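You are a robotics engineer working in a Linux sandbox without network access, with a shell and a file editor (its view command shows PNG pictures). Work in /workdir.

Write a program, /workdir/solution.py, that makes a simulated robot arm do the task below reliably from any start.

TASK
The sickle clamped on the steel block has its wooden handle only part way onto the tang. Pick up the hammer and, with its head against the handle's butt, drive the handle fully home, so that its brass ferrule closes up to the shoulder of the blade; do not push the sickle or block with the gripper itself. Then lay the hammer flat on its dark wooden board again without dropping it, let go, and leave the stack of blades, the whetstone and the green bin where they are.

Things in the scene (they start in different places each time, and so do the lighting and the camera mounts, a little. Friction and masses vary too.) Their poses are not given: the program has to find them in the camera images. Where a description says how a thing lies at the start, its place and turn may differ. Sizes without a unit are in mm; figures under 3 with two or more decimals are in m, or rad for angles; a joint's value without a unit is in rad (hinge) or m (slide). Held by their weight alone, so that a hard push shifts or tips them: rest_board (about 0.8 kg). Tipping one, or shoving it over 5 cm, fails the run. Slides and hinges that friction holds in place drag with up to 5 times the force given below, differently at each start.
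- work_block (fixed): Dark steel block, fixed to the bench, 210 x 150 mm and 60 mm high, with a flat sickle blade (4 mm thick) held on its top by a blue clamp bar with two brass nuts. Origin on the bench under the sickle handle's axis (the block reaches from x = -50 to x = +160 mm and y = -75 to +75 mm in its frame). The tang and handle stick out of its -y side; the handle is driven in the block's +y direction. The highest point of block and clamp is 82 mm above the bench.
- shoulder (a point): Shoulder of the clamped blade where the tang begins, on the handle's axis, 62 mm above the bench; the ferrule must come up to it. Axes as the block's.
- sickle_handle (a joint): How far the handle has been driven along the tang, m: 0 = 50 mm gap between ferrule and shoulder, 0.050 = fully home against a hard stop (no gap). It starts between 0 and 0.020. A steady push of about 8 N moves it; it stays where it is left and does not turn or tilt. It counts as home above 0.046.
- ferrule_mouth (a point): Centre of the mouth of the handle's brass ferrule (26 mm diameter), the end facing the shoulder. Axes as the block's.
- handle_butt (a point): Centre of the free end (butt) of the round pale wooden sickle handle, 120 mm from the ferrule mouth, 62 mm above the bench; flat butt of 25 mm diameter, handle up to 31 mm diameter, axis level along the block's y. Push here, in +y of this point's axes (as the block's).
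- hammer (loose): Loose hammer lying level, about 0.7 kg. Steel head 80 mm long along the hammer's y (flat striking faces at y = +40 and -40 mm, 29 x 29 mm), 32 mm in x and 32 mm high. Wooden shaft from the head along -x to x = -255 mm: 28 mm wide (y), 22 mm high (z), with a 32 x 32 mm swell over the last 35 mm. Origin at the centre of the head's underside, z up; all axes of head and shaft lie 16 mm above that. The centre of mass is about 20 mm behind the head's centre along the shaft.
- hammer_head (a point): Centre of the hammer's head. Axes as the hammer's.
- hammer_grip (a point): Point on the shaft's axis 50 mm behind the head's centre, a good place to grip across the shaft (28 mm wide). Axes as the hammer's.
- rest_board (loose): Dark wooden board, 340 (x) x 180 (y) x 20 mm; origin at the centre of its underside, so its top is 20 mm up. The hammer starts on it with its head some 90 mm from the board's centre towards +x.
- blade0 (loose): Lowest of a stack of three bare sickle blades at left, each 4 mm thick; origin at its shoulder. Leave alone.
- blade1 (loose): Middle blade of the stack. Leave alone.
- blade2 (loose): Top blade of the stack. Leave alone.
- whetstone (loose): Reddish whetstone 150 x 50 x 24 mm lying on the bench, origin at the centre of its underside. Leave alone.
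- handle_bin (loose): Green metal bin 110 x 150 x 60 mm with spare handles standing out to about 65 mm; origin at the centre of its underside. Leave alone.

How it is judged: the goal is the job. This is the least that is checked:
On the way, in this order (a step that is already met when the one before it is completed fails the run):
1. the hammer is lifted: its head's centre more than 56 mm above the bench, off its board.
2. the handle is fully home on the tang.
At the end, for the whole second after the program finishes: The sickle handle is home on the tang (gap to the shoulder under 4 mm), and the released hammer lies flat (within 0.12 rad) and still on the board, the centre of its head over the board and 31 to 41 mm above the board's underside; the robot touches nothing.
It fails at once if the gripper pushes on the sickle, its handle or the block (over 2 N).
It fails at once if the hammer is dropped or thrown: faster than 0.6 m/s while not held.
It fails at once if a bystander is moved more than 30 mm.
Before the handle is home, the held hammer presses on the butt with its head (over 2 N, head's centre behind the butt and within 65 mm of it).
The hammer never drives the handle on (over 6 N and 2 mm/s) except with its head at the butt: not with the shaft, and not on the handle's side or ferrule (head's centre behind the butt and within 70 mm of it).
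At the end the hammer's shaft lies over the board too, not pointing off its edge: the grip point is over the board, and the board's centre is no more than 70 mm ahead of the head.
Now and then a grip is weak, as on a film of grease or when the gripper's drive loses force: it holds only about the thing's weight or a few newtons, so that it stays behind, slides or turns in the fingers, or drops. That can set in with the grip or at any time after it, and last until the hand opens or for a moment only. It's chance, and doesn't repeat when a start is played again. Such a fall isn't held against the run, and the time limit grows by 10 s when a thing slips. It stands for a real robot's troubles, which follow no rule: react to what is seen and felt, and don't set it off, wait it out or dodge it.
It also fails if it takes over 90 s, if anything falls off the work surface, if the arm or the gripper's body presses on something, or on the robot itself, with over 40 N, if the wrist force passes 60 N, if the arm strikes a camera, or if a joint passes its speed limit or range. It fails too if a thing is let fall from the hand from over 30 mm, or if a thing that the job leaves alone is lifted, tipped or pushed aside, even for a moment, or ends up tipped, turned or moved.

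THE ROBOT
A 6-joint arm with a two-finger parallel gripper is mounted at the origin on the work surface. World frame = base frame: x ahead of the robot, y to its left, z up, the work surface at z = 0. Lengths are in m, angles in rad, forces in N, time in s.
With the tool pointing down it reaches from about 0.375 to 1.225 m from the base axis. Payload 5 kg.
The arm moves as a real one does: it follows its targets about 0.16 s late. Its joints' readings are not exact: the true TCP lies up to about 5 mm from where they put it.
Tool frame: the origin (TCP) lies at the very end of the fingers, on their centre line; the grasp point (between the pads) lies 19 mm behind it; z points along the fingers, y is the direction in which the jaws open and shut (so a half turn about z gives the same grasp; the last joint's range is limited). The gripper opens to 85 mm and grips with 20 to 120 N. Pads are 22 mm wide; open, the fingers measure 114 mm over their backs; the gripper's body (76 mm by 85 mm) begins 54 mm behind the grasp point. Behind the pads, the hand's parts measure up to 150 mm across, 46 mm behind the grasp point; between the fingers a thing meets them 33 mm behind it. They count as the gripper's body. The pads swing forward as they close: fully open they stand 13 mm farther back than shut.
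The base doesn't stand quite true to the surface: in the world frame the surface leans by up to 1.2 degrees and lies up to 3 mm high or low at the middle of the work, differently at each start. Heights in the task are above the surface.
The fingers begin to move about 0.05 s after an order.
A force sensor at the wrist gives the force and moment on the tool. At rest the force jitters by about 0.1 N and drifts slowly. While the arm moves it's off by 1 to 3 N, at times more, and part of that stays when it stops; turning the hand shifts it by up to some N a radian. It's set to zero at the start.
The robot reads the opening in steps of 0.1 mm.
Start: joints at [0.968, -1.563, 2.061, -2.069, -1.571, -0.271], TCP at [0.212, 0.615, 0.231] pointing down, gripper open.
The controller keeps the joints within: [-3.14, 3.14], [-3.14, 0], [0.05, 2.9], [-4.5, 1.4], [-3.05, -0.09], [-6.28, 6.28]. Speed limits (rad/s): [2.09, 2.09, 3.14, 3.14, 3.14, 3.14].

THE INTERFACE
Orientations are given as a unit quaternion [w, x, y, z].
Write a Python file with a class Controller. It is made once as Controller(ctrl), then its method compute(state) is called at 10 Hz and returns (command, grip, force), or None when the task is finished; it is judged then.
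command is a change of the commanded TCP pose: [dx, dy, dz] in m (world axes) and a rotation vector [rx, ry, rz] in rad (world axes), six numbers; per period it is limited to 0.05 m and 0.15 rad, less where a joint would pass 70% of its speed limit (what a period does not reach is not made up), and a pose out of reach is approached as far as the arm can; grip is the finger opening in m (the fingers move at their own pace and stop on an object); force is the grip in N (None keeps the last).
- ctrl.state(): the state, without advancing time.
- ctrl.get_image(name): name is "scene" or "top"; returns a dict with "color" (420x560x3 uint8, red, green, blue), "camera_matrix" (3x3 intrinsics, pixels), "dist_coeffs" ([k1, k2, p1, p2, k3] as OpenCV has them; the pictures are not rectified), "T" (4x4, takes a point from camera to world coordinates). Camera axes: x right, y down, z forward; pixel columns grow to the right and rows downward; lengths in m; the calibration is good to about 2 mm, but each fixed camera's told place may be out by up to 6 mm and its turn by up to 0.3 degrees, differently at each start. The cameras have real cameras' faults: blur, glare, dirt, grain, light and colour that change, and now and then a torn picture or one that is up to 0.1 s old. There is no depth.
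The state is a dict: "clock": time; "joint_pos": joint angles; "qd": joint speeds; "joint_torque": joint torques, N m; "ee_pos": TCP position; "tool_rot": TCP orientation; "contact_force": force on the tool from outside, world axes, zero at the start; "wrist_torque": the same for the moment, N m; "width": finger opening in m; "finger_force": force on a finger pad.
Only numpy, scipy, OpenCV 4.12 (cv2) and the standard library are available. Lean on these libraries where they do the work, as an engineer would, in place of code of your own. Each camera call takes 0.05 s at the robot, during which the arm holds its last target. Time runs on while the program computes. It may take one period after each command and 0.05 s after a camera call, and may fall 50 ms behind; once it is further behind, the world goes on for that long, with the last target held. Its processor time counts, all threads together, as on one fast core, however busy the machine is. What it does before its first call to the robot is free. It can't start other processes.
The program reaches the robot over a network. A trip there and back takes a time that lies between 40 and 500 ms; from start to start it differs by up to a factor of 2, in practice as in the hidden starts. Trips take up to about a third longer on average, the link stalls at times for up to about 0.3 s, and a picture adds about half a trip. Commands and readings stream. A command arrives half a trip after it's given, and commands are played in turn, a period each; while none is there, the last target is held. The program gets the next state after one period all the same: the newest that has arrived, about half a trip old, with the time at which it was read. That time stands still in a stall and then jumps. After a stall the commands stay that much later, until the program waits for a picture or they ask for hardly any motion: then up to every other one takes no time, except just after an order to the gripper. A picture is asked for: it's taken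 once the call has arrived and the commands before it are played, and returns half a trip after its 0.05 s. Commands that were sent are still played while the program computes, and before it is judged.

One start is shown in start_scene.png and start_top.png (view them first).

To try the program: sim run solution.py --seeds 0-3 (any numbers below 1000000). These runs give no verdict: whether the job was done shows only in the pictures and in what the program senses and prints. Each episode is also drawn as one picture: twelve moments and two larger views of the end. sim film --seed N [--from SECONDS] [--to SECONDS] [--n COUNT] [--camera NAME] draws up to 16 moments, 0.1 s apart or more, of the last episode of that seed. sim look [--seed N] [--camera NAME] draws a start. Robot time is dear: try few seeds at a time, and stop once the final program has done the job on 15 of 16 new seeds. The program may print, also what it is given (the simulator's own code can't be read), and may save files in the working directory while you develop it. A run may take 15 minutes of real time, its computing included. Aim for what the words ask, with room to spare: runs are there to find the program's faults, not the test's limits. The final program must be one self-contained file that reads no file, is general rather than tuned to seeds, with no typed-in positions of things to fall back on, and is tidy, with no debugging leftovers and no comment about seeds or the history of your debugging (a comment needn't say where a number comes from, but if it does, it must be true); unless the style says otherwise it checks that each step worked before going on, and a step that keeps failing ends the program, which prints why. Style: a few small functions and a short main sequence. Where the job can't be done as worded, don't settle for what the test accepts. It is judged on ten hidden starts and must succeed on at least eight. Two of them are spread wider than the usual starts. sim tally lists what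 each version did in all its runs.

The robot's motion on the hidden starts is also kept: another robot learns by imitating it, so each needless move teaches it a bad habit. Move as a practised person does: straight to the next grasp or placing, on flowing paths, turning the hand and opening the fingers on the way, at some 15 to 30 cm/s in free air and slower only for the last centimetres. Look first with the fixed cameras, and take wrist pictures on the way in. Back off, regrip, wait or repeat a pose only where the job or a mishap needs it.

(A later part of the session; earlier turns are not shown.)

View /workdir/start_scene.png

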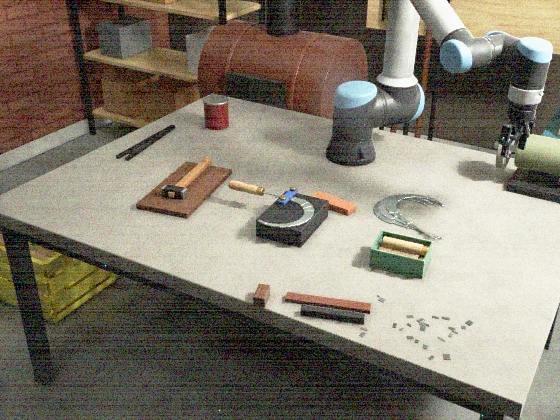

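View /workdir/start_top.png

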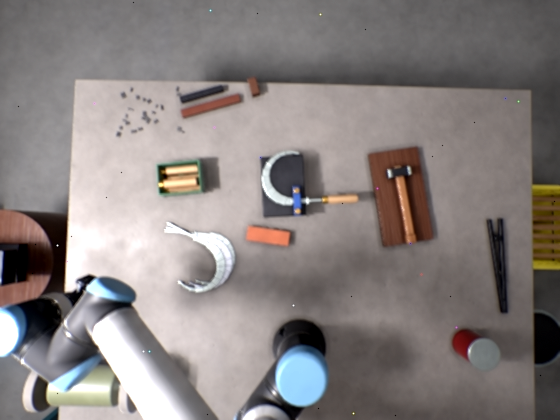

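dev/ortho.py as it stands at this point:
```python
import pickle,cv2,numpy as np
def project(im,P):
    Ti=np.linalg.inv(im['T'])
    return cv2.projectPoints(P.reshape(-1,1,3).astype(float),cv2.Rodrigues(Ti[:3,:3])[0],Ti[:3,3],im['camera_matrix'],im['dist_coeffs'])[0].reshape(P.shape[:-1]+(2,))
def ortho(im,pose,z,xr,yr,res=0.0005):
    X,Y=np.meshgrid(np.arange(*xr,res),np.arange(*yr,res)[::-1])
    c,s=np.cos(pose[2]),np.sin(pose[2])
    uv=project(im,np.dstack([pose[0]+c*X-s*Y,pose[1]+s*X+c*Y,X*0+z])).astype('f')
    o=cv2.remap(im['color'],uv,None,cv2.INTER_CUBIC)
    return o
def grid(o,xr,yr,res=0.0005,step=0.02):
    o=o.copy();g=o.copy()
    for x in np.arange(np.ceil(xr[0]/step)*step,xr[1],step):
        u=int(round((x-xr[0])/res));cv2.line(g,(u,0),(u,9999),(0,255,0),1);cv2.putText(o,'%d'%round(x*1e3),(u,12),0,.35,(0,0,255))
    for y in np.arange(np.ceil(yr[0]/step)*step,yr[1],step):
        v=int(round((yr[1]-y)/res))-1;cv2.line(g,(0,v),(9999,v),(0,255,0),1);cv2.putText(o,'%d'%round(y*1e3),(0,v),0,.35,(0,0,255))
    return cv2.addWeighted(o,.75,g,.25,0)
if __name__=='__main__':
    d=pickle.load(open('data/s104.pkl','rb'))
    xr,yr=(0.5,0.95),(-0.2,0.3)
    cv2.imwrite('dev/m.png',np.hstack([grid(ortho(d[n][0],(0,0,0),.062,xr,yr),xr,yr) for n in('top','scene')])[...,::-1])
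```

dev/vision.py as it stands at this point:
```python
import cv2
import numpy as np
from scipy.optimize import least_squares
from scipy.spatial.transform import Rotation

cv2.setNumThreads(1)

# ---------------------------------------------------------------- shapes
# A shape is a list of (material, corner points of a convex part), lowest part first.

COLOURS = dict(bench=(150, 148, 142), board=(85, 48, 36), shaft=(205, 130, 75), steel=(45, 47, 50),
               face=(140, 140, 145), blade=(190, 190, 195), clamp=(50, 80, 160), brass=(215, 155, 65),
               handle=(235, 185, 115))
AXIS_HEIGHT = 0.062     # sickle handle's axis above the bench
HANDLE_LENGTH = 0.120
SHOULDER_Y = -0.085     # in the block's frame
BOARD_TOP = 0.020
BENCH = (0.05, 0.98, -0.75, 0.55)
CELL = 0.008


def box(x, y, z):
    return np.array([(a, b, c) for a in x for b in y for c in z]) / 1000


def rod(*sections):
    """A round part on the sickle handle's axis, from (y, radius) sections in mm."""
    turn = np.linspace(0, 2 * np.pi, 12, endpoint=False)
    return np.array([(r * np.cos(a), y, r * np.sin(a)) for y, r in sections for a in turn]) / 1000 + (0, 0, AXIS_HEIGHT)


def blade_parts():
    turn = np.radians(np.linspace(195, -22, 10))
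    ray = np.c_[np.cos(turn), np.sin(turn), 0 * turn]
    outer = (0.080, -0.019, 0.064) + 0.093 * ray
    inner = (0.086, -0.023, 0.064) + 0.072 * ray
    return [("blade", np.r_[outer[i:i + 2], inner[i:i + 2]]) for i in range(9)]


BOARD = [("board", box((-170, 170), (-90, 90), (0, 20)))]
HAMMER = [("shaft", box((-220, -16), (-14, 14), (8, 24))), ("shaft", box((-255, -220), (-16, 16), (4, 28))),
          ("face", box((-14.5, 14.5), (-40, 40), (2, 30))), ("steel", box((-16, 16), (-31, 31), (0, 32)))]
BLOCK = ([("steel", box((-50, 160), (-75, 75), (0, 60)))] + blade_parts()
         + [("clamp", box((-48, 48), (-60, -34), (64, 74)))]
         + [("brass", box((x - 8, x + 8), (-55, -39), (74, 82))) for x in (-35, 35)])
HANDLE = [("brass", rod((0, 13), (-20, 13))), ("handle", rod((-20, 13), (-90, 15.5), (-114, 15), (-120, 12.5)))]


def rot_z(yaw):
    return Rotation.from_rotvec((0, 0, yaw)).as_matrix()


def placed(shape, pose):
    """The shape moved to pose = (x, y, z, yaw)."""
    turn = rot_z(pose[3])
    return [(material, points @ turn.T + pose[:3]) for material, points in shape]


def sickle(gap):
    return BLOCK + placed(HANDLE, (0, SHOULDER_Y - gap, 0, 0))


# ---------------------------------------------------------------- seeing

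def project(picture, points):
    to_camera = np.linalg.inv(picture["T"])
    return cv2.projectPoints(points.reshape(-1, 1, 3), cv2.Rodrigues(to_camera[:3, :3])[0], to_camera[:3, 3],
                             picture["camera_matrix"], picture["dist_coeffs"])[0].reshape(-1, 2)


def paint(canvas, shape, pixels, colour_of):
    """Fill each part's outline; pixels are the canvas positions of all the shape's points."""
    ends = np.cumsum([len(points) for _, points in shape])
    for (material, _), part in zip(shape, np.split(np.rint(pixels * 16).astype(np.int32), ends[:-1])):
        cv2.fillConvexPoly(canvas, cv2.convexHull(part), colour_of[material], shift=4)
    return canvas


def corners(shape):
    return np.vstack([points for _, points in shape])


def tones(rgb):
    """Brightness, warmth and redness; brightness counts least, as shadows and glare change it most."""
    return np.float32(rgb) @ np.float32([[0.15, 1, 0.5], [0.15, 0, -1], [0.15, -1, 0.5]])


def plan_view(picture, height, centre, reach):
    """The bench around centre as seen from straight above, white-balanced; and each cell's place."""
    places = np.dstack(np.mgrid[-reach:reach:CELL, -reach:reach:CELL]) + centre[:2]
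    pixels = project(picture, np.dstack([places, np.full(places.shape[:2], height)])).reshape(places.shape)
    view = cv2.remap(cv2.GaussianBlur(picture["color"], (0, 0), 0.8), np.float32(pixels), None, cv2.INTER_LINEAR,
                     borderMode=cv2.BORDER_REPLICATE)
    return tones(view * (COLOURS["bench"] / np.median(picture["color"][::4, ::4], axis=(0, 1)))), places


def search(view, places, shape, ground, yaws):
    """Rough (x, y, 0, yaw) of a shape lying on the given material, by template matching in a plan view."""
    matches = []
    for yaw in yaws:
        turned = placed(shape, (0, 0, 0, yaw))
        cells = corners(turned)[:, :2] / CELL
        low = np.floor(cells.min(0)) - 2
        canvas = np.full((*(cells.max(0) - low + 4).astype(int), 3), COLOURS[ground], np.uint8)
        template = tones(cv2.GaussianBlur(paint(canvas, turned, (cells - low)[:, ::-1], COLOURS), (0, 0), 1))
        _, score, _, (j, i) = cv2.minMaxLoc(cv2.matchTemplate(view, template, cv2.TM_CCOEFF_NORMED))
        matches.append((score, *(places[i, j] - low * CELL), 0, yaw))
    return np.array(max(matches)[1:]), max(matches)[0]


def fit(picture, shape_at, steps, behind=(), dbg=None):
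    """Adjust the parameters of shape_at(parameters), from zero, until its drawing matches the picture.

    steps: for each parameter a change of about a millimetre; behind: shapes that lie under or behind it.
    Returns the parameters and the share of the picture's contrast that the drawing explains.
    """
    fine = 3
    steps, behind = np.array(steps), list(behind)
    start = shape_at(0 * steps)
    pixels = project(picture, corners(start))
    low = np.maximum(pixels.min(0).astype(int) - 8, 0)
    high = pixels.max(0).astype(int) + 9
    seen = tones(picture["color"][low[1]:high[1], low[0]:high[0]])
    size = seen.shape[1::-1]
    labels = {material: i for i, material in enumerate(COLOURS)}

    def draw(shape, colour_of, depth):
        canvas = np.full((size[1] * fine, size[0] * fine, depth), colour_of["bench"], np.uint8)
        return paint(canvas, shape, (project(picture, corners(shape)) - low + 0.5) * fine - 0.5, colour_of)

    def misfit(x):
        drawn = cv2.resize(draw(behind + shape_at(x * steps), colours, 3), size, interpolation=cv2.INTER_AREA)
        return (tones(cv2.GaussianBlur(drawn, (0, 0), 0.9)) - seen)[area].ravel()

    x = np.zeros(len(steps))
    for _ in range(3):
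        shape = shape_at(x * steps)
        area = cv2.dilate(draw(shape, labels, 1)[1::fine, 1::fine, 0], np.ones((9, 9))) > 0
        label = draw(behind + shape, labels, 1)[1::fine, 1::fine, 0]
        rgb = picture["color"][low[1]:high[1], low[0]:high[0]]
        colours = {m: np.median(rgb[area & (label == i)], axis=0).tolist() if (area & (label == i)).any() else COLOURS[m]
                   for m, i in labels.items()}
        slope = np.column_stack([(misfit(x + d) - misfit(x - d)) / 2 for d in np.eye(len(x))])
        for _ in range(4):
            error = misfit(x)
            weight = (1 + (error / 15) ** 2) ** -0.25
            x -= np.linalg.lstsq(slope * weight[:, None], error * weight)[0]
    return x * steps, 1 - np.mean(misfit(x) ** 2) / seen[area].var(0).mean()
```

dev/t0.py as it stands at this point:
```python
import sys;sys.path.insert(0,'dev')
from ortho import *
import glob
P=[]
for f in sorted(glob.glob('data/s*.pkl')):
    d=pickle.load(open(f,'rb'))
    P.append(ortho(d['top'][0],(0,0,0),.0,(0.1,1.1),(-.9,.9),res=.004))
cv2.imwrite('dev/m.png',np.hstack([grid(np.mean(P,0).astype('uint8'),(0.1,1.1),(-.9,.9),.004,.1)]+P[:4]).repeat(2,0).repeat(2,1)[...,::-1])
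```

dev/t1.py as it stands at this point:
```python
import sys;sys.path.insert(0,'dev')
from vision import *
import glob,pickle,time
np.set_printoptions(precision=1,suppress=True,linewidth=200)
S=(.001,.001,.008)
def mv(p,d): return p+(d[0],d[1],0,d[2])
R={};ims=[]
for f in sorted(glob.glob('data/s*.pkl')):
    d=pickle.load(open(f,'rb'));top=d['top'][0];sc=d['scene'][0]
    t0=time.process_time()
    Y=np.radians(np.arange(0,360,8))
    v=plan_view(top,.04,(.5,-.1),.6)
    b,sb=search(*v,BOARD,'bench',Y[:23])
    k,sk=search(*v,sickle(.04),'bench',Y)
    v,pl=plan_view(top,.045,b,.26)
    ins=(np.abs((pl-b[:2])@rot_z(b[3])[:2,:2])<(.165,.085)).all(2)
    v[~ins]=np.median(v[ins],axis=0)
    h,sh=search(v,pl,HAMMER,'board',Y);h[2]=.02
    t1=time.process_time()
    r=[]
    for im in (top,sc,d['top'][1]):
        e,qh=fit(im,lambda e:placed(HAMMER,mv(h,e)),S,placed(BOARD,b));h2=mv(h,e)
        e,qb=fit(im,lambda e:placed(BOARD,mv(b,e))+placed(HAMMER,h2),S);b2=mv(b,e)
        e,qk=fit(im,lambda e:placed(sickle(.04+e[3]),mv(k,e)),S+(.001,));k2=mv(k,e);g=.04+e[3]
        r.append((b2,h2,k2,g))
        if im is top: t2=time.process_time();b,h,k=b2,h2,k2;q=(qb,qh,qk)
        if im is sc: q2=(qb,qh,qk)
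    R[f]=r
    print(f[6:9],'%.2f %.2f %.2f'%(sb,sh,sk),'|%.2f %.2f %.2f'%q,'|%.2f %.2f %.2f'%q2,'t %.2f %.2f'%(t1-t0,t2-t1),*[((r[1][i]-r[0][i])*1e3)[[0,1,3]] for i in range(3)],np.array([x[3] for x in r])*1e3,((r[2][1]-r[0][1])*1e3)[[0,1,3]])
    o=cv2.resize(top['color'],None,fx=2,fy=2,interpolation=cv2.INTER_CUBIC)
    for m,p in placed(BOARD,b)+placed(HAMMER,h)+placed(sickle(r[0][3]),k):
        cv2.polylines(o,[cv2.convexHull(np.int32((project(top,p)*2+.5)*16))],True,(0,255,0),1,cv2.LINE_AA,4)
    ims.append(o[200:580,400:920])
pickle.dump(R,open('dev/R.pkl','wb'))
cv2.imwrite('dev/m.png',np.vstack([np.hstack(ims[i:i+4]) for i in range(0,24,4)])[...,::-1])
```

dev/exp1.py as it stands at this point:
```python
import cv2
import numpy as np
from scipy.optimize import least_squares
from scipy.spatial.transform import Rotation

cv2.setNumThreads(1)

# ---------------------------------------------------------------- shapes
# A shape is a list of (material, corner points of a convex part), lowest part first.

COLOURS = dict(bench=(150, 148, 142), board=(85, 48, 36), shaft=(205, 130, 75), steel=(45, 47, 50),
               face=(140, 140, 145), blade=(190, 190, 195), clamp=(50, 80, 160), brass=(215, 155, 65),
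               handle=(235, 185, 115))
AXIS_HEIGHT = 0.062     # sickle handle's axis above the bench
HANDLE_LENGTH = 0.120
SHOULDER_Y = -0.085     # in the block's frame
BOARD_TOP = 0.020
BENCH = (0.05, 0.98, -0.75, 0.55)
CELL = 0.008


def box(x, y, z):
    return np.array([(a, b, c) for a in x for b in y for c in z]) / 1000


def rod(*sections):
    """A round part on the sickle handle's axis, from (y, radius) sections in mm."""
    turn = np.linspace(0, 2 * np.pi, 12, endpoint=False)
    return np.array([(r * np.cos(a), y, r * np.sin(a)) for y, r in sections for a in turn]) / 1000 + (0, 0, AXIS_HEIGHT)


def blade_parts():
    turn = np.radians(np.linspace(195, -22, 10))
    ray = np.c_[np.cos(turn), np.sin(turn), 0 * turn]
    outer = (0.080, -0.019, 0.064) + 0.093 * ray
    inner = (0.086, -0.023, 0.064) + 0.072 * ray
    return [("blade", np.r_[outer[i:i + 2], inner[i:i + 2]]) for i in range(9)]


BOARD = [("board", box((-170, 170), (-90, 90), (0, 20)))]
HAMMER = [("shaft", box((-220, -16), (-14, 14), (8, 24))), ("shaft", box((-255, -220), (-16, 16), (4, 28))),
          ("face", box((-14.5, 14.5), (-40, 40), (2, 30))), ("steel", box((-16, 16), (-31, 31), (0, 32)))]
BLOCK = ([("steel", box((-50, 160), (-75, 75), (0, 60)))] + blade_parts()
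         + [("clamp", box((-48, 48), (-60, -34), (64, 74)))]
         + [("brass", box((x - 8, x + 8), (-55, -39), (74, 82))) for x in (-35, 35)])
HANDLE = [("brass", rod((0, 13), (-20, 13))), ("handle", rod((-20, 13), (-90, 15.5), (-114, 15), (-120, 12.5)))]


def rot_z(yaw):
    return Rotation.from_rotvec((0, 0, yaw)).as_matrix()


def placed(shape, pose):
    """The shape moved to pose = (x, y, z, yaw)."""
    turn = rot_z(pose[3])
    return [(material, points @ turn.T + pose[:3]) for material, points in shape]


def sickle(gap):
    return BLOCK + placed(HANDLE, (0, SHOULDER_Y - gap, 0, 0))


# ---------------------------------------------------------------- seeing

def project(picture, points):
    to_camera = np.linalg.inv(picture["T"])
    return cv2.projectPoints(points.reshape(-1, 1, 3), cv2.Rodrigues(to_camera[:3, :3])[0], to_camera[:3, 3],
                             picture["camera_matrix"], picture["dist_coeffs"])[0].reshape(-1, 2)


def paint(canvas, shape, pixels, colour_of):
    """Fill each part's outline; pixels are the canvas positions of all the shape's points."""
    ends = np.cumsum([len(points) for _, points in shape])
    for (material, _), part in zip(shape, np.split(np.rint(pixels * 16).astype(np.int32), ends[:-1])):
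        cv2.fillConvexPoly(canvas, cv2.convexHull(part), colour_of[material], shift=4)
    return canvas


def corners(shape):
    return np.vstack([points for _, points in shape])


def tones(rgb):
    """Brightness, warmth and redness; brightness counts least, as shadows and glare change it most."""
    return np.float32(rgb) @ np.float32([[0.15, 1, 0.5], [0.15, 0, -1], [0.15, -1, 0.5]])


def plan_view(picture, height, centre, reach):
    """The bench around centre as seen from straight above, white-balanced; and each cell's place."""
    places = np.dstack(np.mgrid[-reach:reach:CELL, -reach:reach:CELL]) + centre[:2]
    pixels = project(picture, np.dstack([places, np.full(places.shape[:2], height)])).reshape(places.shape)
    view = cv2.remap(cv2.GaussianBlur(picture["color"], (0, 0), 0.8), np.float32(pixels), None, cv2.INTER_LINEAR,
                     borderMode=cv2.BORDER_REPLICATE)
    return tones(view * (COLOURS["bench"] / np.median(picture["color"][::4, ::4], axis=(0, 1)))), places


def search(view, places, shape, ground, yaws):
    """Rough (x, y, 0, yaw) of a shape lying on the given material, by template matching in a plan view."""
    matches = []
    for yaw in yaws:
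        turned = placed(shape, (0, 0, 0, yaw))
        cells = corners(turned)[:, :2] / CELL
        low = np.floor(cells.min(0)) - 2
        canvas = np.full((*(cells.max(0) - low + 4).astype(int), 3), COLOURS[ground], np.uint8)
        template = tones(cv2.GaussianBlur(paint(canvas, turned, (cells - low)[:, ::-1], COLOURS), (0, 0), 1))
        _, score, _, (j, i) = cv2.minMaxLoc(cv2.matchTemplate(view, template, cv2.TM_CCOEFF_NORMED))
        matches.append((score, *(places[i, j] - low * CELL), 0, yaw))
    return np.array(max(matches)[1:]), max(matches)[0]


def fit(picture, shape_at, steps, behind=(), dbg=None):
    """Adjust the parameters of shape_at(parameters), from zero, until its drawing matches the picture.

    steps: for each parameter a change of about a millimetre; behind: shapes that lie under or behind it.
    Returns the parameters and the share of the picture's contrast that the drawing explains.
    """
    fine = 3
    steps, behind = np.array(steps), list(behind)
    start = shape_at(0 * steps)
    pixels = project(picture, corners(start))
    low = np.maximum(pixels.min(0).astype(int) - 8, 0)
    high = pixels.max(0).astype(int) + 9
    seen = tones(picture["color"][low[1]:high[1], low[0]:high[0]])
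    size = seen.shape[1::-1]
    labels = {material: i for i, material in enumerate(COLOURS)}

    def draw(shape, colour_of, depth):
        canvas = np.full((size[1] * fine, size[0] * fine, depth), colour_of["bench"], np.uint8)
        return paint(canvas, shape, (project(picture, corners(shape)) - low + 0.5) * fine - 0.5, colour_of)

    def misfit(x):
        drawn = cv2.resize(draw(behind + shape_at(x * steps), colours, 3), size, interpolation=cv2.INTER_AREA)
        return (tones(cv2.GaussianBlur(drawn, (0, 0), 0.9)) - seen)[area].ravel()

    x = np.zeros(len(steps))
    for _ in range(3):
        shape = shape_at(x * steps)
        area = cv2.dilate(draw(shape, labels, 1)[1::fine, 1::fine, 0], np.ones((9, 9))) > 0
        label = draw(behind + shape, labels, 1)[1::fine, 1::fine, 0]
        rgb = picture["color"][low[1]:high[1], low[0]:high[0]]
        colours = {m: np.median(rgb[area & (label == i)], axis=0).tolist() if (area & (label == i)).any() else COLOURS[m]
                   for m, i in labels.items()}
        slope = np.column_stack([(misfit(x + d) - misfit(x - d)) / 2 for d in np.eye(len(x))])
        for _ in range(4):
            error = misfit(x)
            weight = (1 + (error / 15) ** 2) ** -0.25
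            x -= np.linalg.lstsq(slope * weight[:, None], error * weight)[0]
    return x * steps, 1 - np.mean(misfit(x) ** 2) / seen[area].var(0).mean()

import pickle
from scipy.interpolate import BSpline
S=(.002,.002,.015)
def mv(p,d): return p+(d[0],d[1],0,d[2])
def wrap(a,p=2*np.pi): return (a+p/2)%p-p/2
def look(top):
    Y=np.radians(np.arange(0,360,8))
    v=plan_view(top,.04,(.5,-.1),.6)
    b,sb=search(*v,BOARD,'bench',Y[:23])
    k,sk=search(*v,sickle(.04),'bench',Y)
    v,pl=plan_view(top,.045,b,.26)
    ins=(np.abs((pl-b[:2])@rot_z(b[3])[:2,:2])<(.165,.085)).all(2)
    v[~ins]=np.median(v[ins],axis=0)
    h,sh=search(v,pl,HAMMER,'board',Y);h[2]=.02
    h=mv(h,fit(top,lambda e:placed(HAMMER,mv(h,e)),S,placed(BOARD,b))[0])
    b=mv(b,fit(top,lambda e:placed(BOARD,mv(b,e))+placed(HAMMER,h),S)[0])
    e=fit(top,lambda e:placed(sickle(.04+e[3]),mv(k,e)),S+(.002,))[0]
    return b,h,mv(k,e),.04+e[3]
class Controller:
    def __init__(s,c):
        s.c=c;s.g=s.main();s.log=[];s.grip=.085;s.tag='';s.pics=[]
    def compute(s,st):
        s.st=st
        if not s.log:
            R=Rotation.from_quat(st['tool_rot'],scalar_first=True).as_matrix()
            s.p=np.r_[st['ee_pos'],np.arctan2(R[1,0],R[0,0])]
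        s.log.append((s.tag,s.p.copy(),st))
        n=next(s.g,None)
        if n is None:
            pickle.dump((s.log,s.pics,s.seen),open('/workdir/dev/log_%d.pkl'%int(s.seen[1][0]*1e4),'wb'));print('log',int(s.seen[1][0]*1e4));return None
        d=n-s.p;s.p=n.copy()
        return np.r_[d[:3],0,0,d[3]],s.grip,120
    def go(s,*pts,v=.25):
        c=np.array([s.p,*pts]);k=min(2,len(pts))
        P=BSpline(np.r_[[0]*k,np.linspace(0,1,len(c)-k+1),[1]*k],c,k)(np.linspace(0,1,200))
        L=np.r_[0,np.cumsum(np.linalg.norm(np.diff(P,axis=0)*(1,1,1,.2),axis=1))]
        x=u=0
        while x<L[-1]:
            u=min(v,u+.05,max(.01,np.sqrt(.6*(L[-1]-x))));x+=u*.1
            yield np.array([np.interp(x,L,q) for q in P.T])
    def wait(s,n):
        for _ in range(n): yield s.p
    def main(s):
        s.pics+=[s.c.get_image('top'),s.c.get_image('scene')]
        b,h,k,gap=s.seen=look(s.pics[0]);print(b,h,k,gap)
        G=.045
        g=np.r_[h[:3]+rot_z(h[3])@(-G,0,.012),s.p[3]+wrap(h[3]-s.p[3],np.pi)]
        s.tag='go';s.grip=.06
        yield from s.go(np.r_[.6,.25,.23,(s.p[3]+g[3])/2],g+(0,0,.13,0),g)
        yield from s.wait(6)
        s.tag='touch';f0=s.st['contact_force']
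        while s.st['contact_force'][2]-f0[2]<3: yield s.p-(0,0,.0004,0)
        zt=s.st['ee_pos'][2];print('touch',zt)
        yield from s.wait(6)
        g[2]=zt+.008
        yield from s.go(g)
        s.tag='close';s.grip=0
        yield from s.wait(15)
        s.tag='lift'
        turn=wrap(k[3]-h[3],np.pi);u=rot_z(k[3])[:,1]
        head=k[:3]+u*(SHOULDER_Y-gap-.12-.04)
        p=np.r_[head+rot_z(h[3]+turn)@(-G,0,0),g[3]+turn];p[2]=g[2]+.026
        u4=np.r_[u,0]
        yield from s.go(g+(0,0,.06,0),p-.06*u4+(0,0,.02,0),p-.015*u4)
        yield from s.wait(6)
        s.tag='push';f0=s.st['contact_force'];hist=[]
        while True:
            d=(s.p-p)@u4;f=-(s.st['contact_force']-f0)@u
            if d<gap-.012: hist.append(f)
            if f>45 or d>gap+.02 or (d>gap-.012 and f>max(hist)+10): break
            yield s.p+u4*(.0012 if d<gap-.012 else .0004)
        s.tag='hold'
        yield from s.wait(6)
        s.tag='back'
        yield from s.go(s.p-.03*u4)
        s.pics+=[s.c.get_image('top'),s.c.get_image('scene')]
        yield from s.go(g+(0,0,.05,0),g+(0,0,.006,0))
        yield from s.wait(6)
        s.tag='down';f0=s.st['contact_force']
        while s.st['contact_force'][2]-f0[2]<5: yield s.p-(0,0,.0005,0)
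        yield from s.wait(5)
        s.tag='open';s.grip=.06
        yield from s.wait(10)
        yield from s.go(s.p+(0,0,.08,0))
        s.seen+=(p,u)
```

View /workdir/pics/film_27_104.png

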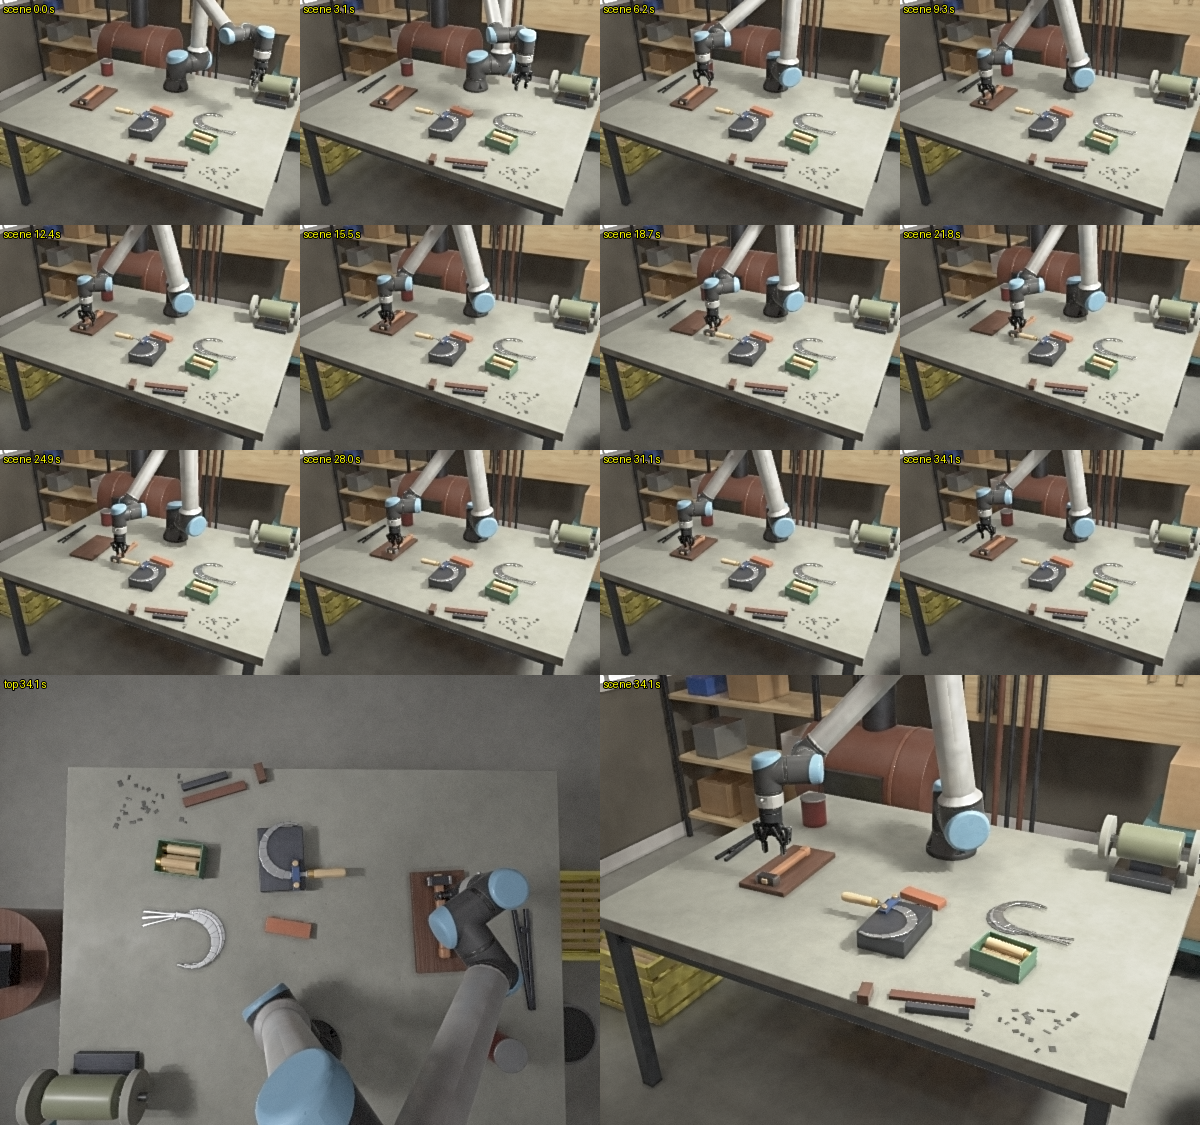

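```bash
cd /workdir; cat > dev/t2.py <<'E'
import sys;sys.path.insert(0,'dev')
from vision import *
import ortho as O,pickle
R=pickle.load(open('dev/R.pkl','rb'))
A=[];B=[];C=[]
xr,yr=(-.08,.2),(-.28,.1);hx,hy=(-.28,.04),(-.095,.095)
for f,r in R.items():
    d=pickle.load(open(f,'rb'));b,h,k,g=r[0]
    A.append(O.ortho(d['top'][0],k[[0,1,3]],.064,xr,yr))
    B.append(O.ortho(d['top'][0],(*(k[:2]-rot_z(k[3])[:2,1]*g),k[3]),.062,xr,yr))
    C.append(O.ortho(d['top'][0],h[[0,1,3]],.045,hx,hy))
def dr(L,sh,xr,yr):
    o=O.grid(np.mean(L,0).astype('uint8'),xr,yr)
    for m,p in sh: cv2.polylines(o,[cv2.convexHull(np.int32(np.c_[p[:,0]-xr[0],yr[1]-p[:,1]-.0005]/.0005*16))],True,(255,0,0),1,cv2.LINE_AA,4)
    return o
c=dr(C,HAMMER,hx,hy)
log,pics,seen=pickle.load(open('dev/log_5579.pkl','rb'))
k=seen[2]
for p in pics:
    print(fit(p,lambda e:placed(sickle(.005+e[0]),k),(.002,)))
e=O.grid(O.ortho(pics[2],k[[0,1,3]],.064,xr,yr),xr,yr)
im=np.hstack([dr(A,BLOCK,xr,yr),dr(B,sickle(0)[-2:],xr,yr),e])
c=np.pad(c,((0,0),(0,im.shape[1]-c.shape[1]),(0,0)));c[:380,700:1260]=pics[2]['color'][:380]
cv2.imwrite('dev/m.png',np.vstack([im,c])[...,::-1])
E
python3 dev/t2.py
```

View /workdir/dev/m.png

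```text
(array([0.02820126]), np.float32(0.8084244))
(array([0.03689637]), np.float32(0.5815))
(array([-0.00625759]), np.float32(0.8010084))
(array([-0.00018979]), np.float32(0.5763509))
```

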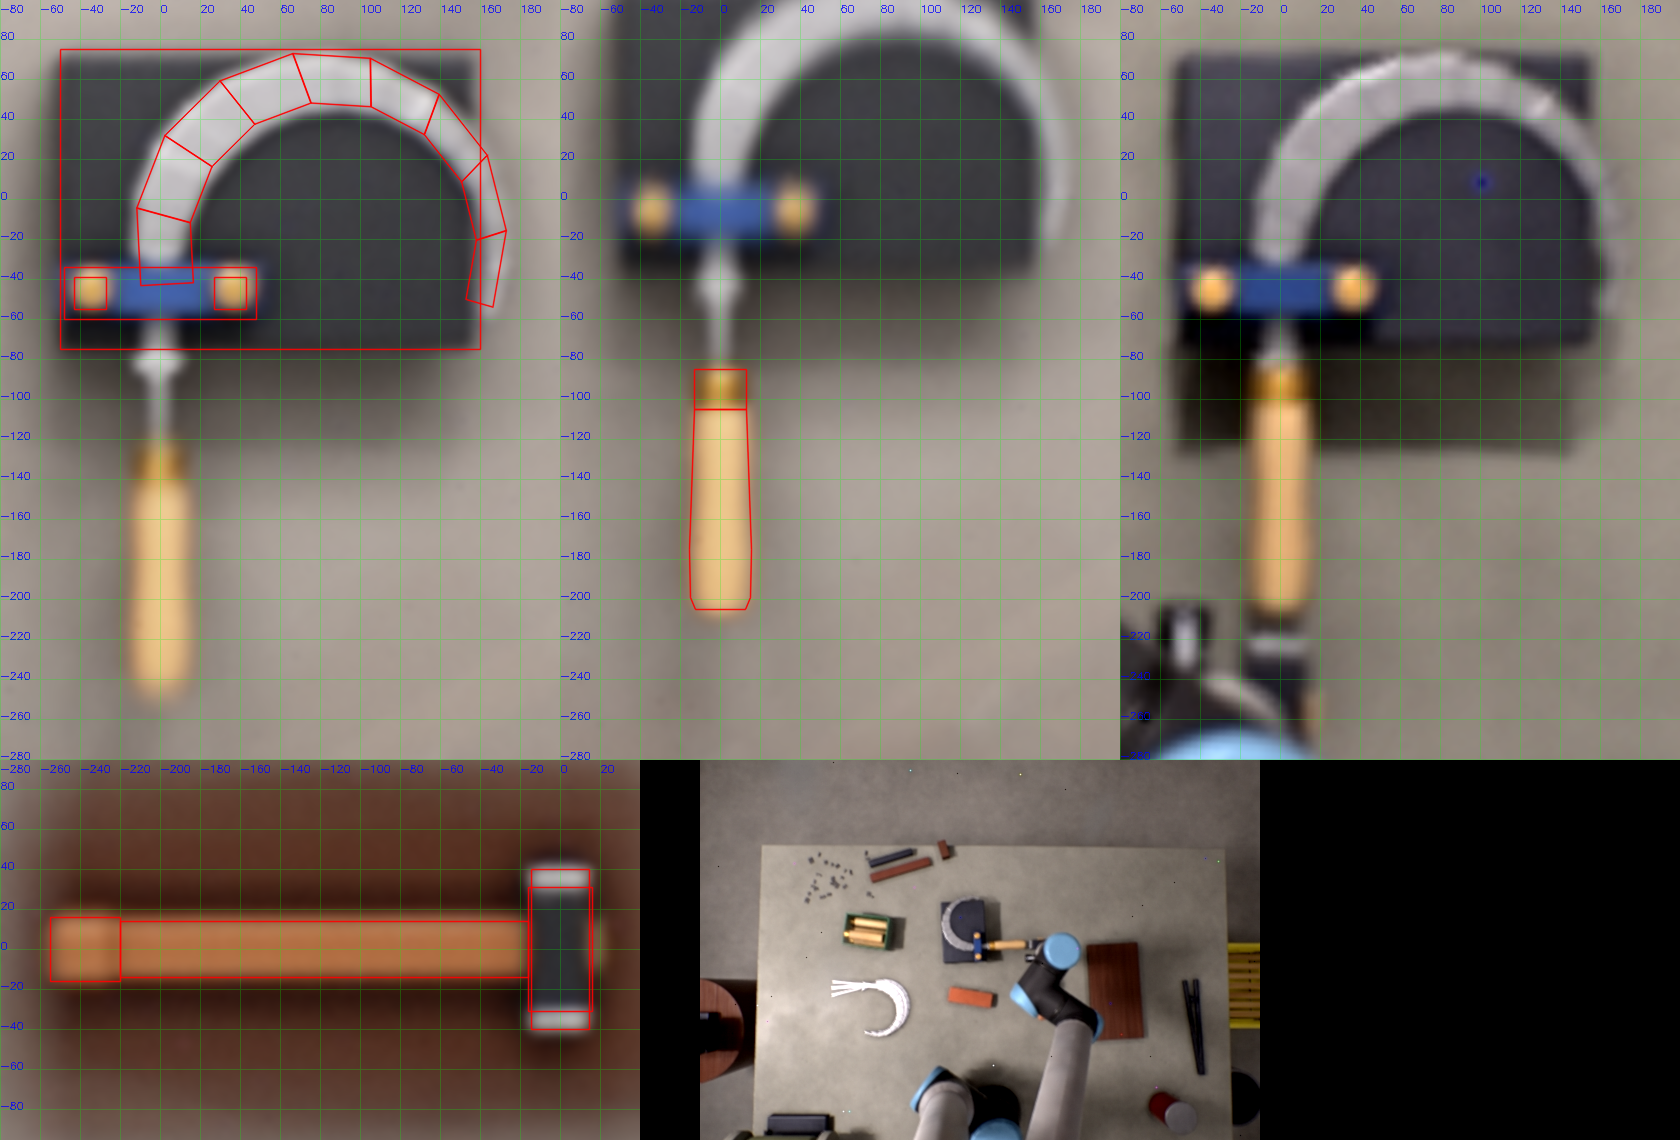

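```bash
cd /workdir; python3 - <<'E'
t=open('dev/vision.py').read()
t=t[:t.index('def plan_view(')]
t=t.replace('SHOULDER_Y = -0.085 ','SHOULDER_Y = -0.0837').replace('(0.080, -0.019, 0.064) + 0.093','(0.080, -0.020, 0.064) + 0.094').replace('(0.086, -0.023, 0.064) + 0.072','(0.088, -0.026, 0.064) + 0.073').replace('(-60, -34)','(-58, -33)').replace('(-55, -39)','(-53, -37)').replace('(-35, 35)','(-36, 36)')
t=t.replace('BENCH = (0.05, 0.98, -0.75, 0.55)\nCELL = 0.008\n','')
t+='''def plan_view(picture, centre, reach, cell):
    """The square around centre as seen from straight above, white-balanced; and each cell's (x, y)."""
    places = np.dstack(np.mgrid[-reach:reach:cell, -reach:reach:cell]) + centre[:2]
    pixels = project(picture, np.dstack([places, np.full(places.shape[:2], 0.045)])).reshape(places.shape)
    smooth = cv2.GaussianBlur(picture["color"], (0, 0), 100 * cell)
    view = cv2.remap(smooth, np.float32(pixels), None, cv2.INTER_LINEAR, borderMode=cv2.BORDER_REPLICATE)
    return tones(view * (COLOURS["bench"] / np.median(smooth[::4, ::4], axis=(0, 1)))), places


def search(view, places, shape, ground, yaws):
    """Rough (x, y, 0, yaw) of a shape lying on the given material, by template matching in a plan view."""
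    cell = places[1, 0, 0] - places[0, 0, 0]
    matches = []
    for yaw in yaws:
        turned = placed(shape, (0, 0, 0, yaw))
        cells = corners(turned)[:, :2] / cell
        low = np.floor(cells.min(0)) - 2
        canvas = blank((cells.max(0) - low + 4).astype(int) * FINE, COLOURS[ground])
        template = shrink(paint(canvas, turned, (cells - low)[:, ::-1], COLOURS))
        _, score, _, (j, i) = cv2.minMaxLoc(cv2.matchTemplate(view, template, cv2.TM_CCOEFF_NORMED))
        matches.append((score, *(places[i, j] - low * cell), 0, yaw))
    return np.array(max(matches)[1:])


def fit(picture, shape_at, steps, behind=()):
    """Adjust the parameters of shape_at(parameters), from zero, until its drawing matches the picture.

    steps: for each parameter a change that moves the shape by about a pixel; behind: what lies under it.
    Returns the parameters and the share of the picture's contrast that the drawing explains.
    """
    x = np.zeros(len(steps))
    pixels = project(picture, corners(shape_at(x)))
    low, high = np.maximum(pixels.min(0).astype(int) - 12, 0), pixels.max(0).astype(int) + 13
    seen = picture["color"][low[1]:high[1], low[0]:high[0]]
    labels = {material: (i, i, i) for i, material in enumerate(COLOURS)}

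    def draw(shape, colour_of):
        canvas = blank(np.multiply(seen.shape[:2], FINE), colour_of["bench"])
        return paint(canvas, shape, project(picture, corners(shape)) - low, colour_of)

    def misfit(x):
        return cv2.GaussianBlur(shrink(draw([*behind, *shape_at(x)], colours)) - tones(seen), (0, 0), blur)[area].ravel()

    for blur in (3, 2, 1, 0.5):
        own, label = (draw(shape, labels)[1::FINE, 1::FINE, 0] for shape in (shape_at(x), [*behind, *shape_at(x)]))
        area = cv2.dilate(own, np.ones((9 + 2 * int(blur),) * 2)) > 0
        colours = COLOURS | {m: np.median(seen[area & (label == i)], axis=0).tolist()
                             for i, m in enumerate(COLOURS) if (area & (label == i)).any()}
        slope = np.column_stack([(misfit(x + d) - misfit(x - d)) / 2 for d in np.diag(steps)])
        for _ in range(3):
            error = misfit(x)
            weight = (1 + (error / 15) ** 2) ** -0.25
            x = x - steps * np.linalg.lstsq(slope * weight[:, None], error * weight)[0]
    return x, 1 - np.mean(misfit(x) ** 2) / tones(seen)[area].var(0).mean()


POSE_STEPS = (0.003, 0.003, 0.02)
def nudged(pose, change):
    return pose + (change[0], change[1], 0, change[2])

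def refine(picture, shape, pose, behind=()):
    change, quality = fit(picture, lambda c: placed(shape, nudged(pose, c)), POSE_STEPS, behind)
    return nudged(pose, change), quality

def survey(top):
    turns = np.radians(np.arange(0, 360, 10))
    bench = plan_view(top, (0.55, -0.1), 0.65, 0.015)
    board = search(*bench, BOARD, "bench", turns[:18])
    block = search(*bench, sickle(0.04), "bench", turns)
    view, places = plan_view(top, board, 0.25, 0.009)
    on_board = (np.abs((places - board[:2]) @ rot_z(board[3])[:2, :2]) < (0.16, 0.08)).all(2)
    view[~on_board] = np.median(view[on_board], axis=0)
    hammer = search(view, places, HAMMER, "board", turns) + (0, 0, BOARD_TOP, 0)
    change, qb = fit(top, lambda c: placed(BOARD, nudged(board, c)) + placed(HAMMER, hammer), POSE_STEPS)
    board = nudged(board, change)
    hammer, qh = refine(top, HAMMER, hammer, placed(BOARD, board))
    change, qk = fit(top, lambda c: placed(sickle(0.04 + c[3]), nudged(block, c)), (*POSE_STEPS, 0.003))
    return board, hammer, nudged(block, change), 0.04 + change[3], (qb, qh, qk)

def rise(scene, shape):
    right = scene["T"][:3, 0]
    return fit(scene, lambda c: placed(shape, (*(c[0] * right[:2]), c[1], 0)), (0.003, 0.003))
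'''
t=t.replace('''def paint(canvas''','''FINE = 3
def blank(size, colour):
    return cv2.merge([np.full(size, c, np.uint8) for c in colour])


def shrink(canvas):
    small = cv2.resize(canvas, None, fx=1 / FINE, fy=1 / FINE, interpolation=cv2.INTER_AREA)
    return cv2.GaussianBlur(tones(small), (0, 0), 0.8)


def paint(canvas''').replace('np.rint(pixels * 16)','np.rint(((pixels + 0.5) * FINE - 0.5) * 16)')
open('dev/vision.py','w').write(t)
E
cat > dev/t3.py <<'E'
import sys;sys.path.insert(0,'dev')
from vision import *
import glob,pickle,time
np.set_printoptions(precision=1,suppress=True,linewidth=200,floatmode='fixed')
R=pickle.load(open('dev/R.pkl','rb'))
def df(a,b,p=2*np.pi):
    d=a-b;d[3]=(d[3]+p/2)%p-p/2;return d[[0,1,3]]*1e3
for f in sorted(glob.glob('data/s*.pkl')):
    d=pickle.load(open(f,'rb'));sc=d['scene'][0]
    t0=time.process_time()
    b,h,k,g,q=survey(d['top'][0])
    r1,q1=rise(sc,placed(BOARD,b)+placed(HAMMER,h));r2,q2=rise(sc,placed(sickle(g),k))
    t1=time.process_time()
    b2,h2,k2,g2,_=survey(d['top'][1]);r=R[f][0]
    print(f[6:9],'%.2f %.2f %.2f'%q,'t%.2f'%(t1-t0),df(b,r[0],np.pi),df(h,r[1]),df(h,h2),df(k,r[2]),'%.1f %.1f %.1f'%(g*1e3,g2*1e3,r[3]*1e3+1.3),'|%.2f %.2f'%(q1,q2),r1*1e3,r2*1e3,(r1-r2)*1e3)
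E
OMP_NUM_THREADS=1 OPENBLAS_NUM_THREADS=1 python3 dev/t3.py
```

```text
100 0.71 0.84 0.82 t1.94 [-0.0 -0.2 -2.6] [ 0.1 -0.2 -1.5] [-0.1 -0.2 -1.5] [-0.9 -0.7  6.5] 31.2 31.3 31.6 |0.78 0.57 [9.7 1.8] [ 9.9 -1.0] [-0.2  2.8]
101 0.71 0.84 0.83 t1.39 [ 0.2 -0.3 -4.1] [-0.5  0.5  3.3] [0.1 0.1 2.1] [-0.7 -0.3  3.7] 43.9 43.6 44.1 |0.86 0.77 [-4.6  2.6] [-4.9 -0.4] [0.4 3.1]
102 0.78 0.88 0.83 t1.46 [-0.2 -0.0 -3.2] [0.0 0.5 3.9] [-0.1 -0.1 -0.9] [-0.5  0.1  3.3] 36.7 36.1 36.3 |0.74 0.76 [ 0.2 -5.8] [-1.5 -0.3] [ 1.7 -5.5]
103 0.60 0.80 0.75 t1.60 [ 0.0 -0.3 -3.3] [-0.5  0.3  1.1] [ 0.1  0.0 -0.1] [-0.5 -1.5  7.0] 33.2 33.3 34.4 |0.82 0.79 [-15.8  -1.3] [-16.8   0.5] [ 0.9 -1.8]
104 0.72 0.85 0.86 t1.51 [-0.1 -0.6 -6.9] [-0.2 -0.2 -2.7] [-0.2 -0.0  0.3] [-0.3 -0.6  2.9] 41.3 41.1 42.3 |0.86 0.72 [-6.9 -4.6] [-3.4 -4.2] [-3.5 -0.4]
105 0.82 0.86 0.73 t1.43 [-0.0 -0.1 -2.3] [-0.1  0.0 -0.9] [-0.0 -0.1 -0.5] [-0.6 -1.8  8.9] 42.5 42.5 43.8 |0.86 0.60 [-8.7 18.6] [-9.4 18.4] [0.7 0.2]
106 0.73 0.79 0.80 t1.48 [-0.1 -0.5  9.2] [0.0 0.4 3.3] [-0.1 -0.0  0.1] [-0.7 -0.7  6.1] 30.8 30.7 31.1 |0.84 0.81 [-4.5 -2.8] [-1.4  4.0] [-3.0 -6.8]
107 0.74 0.82 0.86 t1.39 [ 0.4 -0.7  6.3] [ 0.1  0.3 -1.7] [0.0 0.0 0.2] [-1.1 -0.1  6.6] 40.1 39.8 40.0 |0.72 0.79 [ 0.5 -1.5] [ 0.4 -9.3] [0.2 7.8]
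108 0.70 0.83 0.85 t1.36 [ 0.1 -0.3  2.6] [-0.1 -0.1 -1.2] [ 0.0 -0.0 -0.1] [-0.4 -0.3  3.7] 45.1 45.1 45.9 |0.84 0.87 [10.3  8.9] [ 7.7 15.2] [ 2.6 -6.3]
109 0.79 0.81 0.80 t1.41 [ 0.0 -0.1 -2.1] [-0.3  0.3  1.4] [ 2.0  0.2 -0.1] [-0.6 -1.3  8.2] 39.8 38.4 41.0 |0.87 0.83 [17.9  2.7] [13.7 -3.4] [4.2 6.2]
110 0.78 0.87 0.81 t1.72 [ 0.2 -0.2  3.4] [ 0.3 -1.3 10.3] [ 0.1  0.1 -0.6] [-0.2 -1.6  5.6] 43.5 43.6 46.1 |0.72 0.59 [  2.5 -17.0] [  0.2 -16.9] [ 2.3 -0.0]
111 0.76 0.87 0.86 t1.85 [ 0.1 -0.6  8.0] [ 0.4 -0.4  3.8] [-0.0  0.3 -2.2] [-0.8 -0.7  6.5] 33.8 33.7 34.3 |0.75 0.70 [9.3 2.2] [ 7.0 -2.7] [2.3 5.0]
112 0.78 0.84 0.87 t1.96 [-0.2 -0.5 10.8] [ 0.3 -0.4 -4.6] [0.1 0.0 0.6] [-0.7 -0.5  4.3] 48.3 48.1 48.7 |0.77 0.81 [-11.3   5.2] [-12.5   2.0] [1.2 3.1]
113 0.75 0.88 0.81 t1.87 [-0.2 -0.2  1.3] [ 0.3  0.0 -1.0] [0.0 0.2 1.4] [-0.3 -0.8  4.3] 41.9 41.8 42.3 |0.85 0.66 [-0.4  1.3] [-1.3  6.8] [ 0.8 -5.5]
114 0.54 0.81 0.82 t2.02 [-0.4 -0.1 -2.2] [ 0.2 -0.1 -1.4] [ 0.0 -0.0 -0.0] [-0.4 -0.3  4.0] 37.3 37.3 37.6 |0.83 0.67 [ 8.5 -1.4] [ 8.2 -3.0] [0.3 1.6]
115 0.70 0.86 0.81 t1.89 [-0.1 -0.1  2.7] [-0.2 -0.0 -0.9] [0.5 0.2 0.4] [-0.7 -0.7  4.5] 47.7 48.1 48.6 |0.87 0.72 [-12.8   1.8] [-12.1  -3.7] [-0.7  5.5]
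116 0.79 0.87 0.66 t1.88 [-0.2 -0.2  5.7] [ 0.3  0.1 -0.7] [ 0.0  0.2 -1.2] [ 0.1 -1.4  2.7] 41.7 41.9 43.3 |0.82 0.74 [-4.5  1.2] [-3.5  1.9] [-1.1 -0.7]
117 0.74 0.81 0.82 t1.98 [-0.1 -0.2  2.5] [ 0.0  0.2 -0.8] [-0.1 -0.0 -1.0] [-0.6 -0.5  4.0] 39.0 38.8 39.6 |0.70 0.63 [-3.6  0.9] [-4.0  6.3] [ 0.4 -5.3]
118 0.68 0.79 0.66 t1.96 [-0.4  0.1 -0.7] [ 0.1 -0.3 -2.5] [ 0.1 -0.1  0.7] [-0.2 -1.5  2.6] 39.9 40.0 41.0 |0.82 0.45 [-6.1 -3.9] [-6.8  2.5] [ 0.7 -6.4]
119 0.85 0.86 0.83 t1.86 [-0.0 -0.2  1.3] [-0.0 -0.1  0.7] [ 0.3  0.2 -0.7] [-1.0 -0.2  5.5] 35.2 35.2 35.9 |0.77 0.77 [-9.0  7.0] [-8.0 10.5] [-0.9 -3.5]
120 0.77 0.81 0.81 t1.99 [-0.2 -0.3 -2.0] [-0.2  0.2 -1.0] [ 0.4 -0.0 -0.7] [-0.7 -0.9  6.4] 36.4 37.3 37.2 |0.89 0.80 [ 4.6 -1.1] [ 1.8 -6.8] [2.7 5.7]
121 0.74 0.87 0.83 t1.98 [-0.0 -0.6  6.3] [0.2 0.1 0.7] [-0.3  0.2  1.2] [ 0.0 -1.4  5.4] 36.1 36.3 37.4 |0.84 0.65 [10.2 -8.1] [12.9 -5.7] [-2.7 -2.4]
122 0.79 0.85 0.58 t1.93 [-0.0 -0.0  0.5] [-0.0  0.1  0.5] [ 0.0 -0.0  0.2] [ -223.6  -219.8 -3076.7] 38.1 39.7 33.7 |0.71 0.01 [ 1.9 -9.5] [20.9 14.4] [-19.0 -23.9]
123 0.57 0.70 0.80 t1.95 [-2.6 -0.5 -0.2] [-0.2 -1.2  8.5] [-0.5 -0.2  0.5] [-0.5 -0.2  4.6] 49.9 50.2 49.4 |0.68 0.61 [1.7 2.6] [2.0 5.9] [-0.3 -3.3]
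```

```bash
cd /workdir; rm dev/log_*; python3 - <<'E'
v=open('dev/vision.py').read()
v=v.replace('''    block = search(*bench, sickle''','''    bench[0][(np.abs((bench[1] - board[:2]) @ rot_z(board[3])[:2, :2]) < (0.19, 0.11)).all(2)] = np.median(bench[0], axis=(0, 1))
    block = search(*bench, sickle''')
open('dev/vision.py','w').write(v)
t=open('dev/exp1.py').read()
t=t[t.index('import pickle'):]
t=t[:t.index('def look(')]+t[t.index('class Controller'):]
t=t.replace("b,h,k,gap=s.seen=look(s.pics[0]);print(b,h,k,gap)","""b,h,k,gap=s.seen=survey(s.pics[0])[:4]
        r1=rise(s.pics[1],placed(BOARD,b)+placed(HAMMER,h))[0][1];r2=rise(s.pics[1],placed(sickle(gap),k))[0][1]
        print('h',h.round(3),'k',k.round(3),'gap %.1f rise %.1f %.1f'%(gap*1e3,r1*1e3,(r1-r2)*1e3))""")
t=t.replace("(-G,0,.012)","(-G,0,.008+.7*(r1-r2))").replace("<3: yield s.p-(0,0,.0004,0)","<2: yield s.p-(0,0,.0003,0)")
t=t.replace("print('touch',zt)\n        yield from s.wait(6)\n        g[2]=zt+.008","print('height error %.1f'%(zt*1e3+5.6-20))\n        g[2]=zt+.0056+.019")
t=t.replace("s.wait(15)","s.wait(8)").replace("max(hist)+10","max(hist)+5").replace("gap-.012","gap-.014").replace("else .0004)","else .0003)").replace("(0,0,.0005,0)","(0,0,.0003,0)").replace("(0,0,.006,0)","(0,0,.002,0)").replace("f0[2]<5","f0[2]<3")
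open('dev/exp1.py','w').write(v+t)
E
sim run dev/exp1.py --seeds 105-110
```

```text
seed 105: ran (29.43 s, 0.42 s of it while the program computed)
  peaks (forces smoothed over 0.04 s; joint_speed as a share of its limit): {'wrist_N': 39.16, 'joint_speed': 0.23}
  printed:
    h [ 0.501 -0.349  0.02  -0.046] k [0.504 0.203 0.    0.351] gap 42.5 rise 18.6 0.2
    height error 4.2
    log 5012
seed 106: ran (31.54 s, 0.43 s of it while the program computed)
  peaks (forces smoothed over 0.04 s; joint_speed as a share of its limit): {'wrist_N': 44.16, 'joint_speed': 0.24}
  printed:
    h [ 0.487 -0.251  0.02   0.061] k [0.619 0.124 0.    0.26 ] gap 30.8 rise -2.8 -6.8
    height error -3.7
    log 4866
seed 107: ran (36.21 s, 0.46 s of it while the program computed)
  peaks (forces smoothed over 0.04 s; joint_speed as a share of its limit): {'wrist_N': 31.23, 'joint_speed': 0.25}
  printed:
    h [ 0.328 -0.389  0.02   2.919] k [0.664 0.079 0.    6.115] gap 40.1 rise -1.5 7.8
    height error 4.0
    log 3276
seed 108: ran (31.67 s, 0.47 s of it while the program computed)
  peaks (forces smoothed over 0.04 s; joint_speed as a share of its limit): {'wrist_N': 36.16, 'joint_speed': 0.22}
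  printed:
    h [ 0.529 -0.336  0.02  -0.055] k [ 0.624  0.144  0.    -0.023] gap 45.1 rise 8.9 -6.3
    height error -0.9
    log 5292
seed 109: ran (31.95 s, 0.76 s of it while the program computed)
  peaks (forces smoothed over 0.04 s; joint_speed as a share of its limit): {'wrist_N': 28.09, 'joint_speed': 0.21}
  printed:
    h [ 0.604 -0.382  0.02   0.063] k [0.659 0.115 0.    0.189] gap 39.8 rise 2.7 6.2
    height error 11.9
    log 6038
seed 110: ran (32.18 s, 0.72 s of it while the program computed)
  peaks (forces smoothed over 0.04 s; joint_speed as a share of its limit): {'wrist_N': 43.86, 'joint_speed': 0.24}
  printed:
    h [ 0.375 -0.288  0.02   3.336] k [0.501 0.122 0.    0.381] gap 43.5 rise -17.0 -0.0
    height error -2.1
    log 3747
seed 105 drawn, picture: /workdir/pics/film_33_105.png
seed 106 drawn, picture: /workdir/pics/film_33_106.png
seed 107 drawn, picture: /workdir/pics/film_33_107.png
seed 108 drawn, picture: /workdir/pics/film_33_108.png
seed 109 drawn, picture: /workdir/pics/film_33_109.png
seed 110 drawn, picture: /workdir/pics/film_33_110.png
6 run
```

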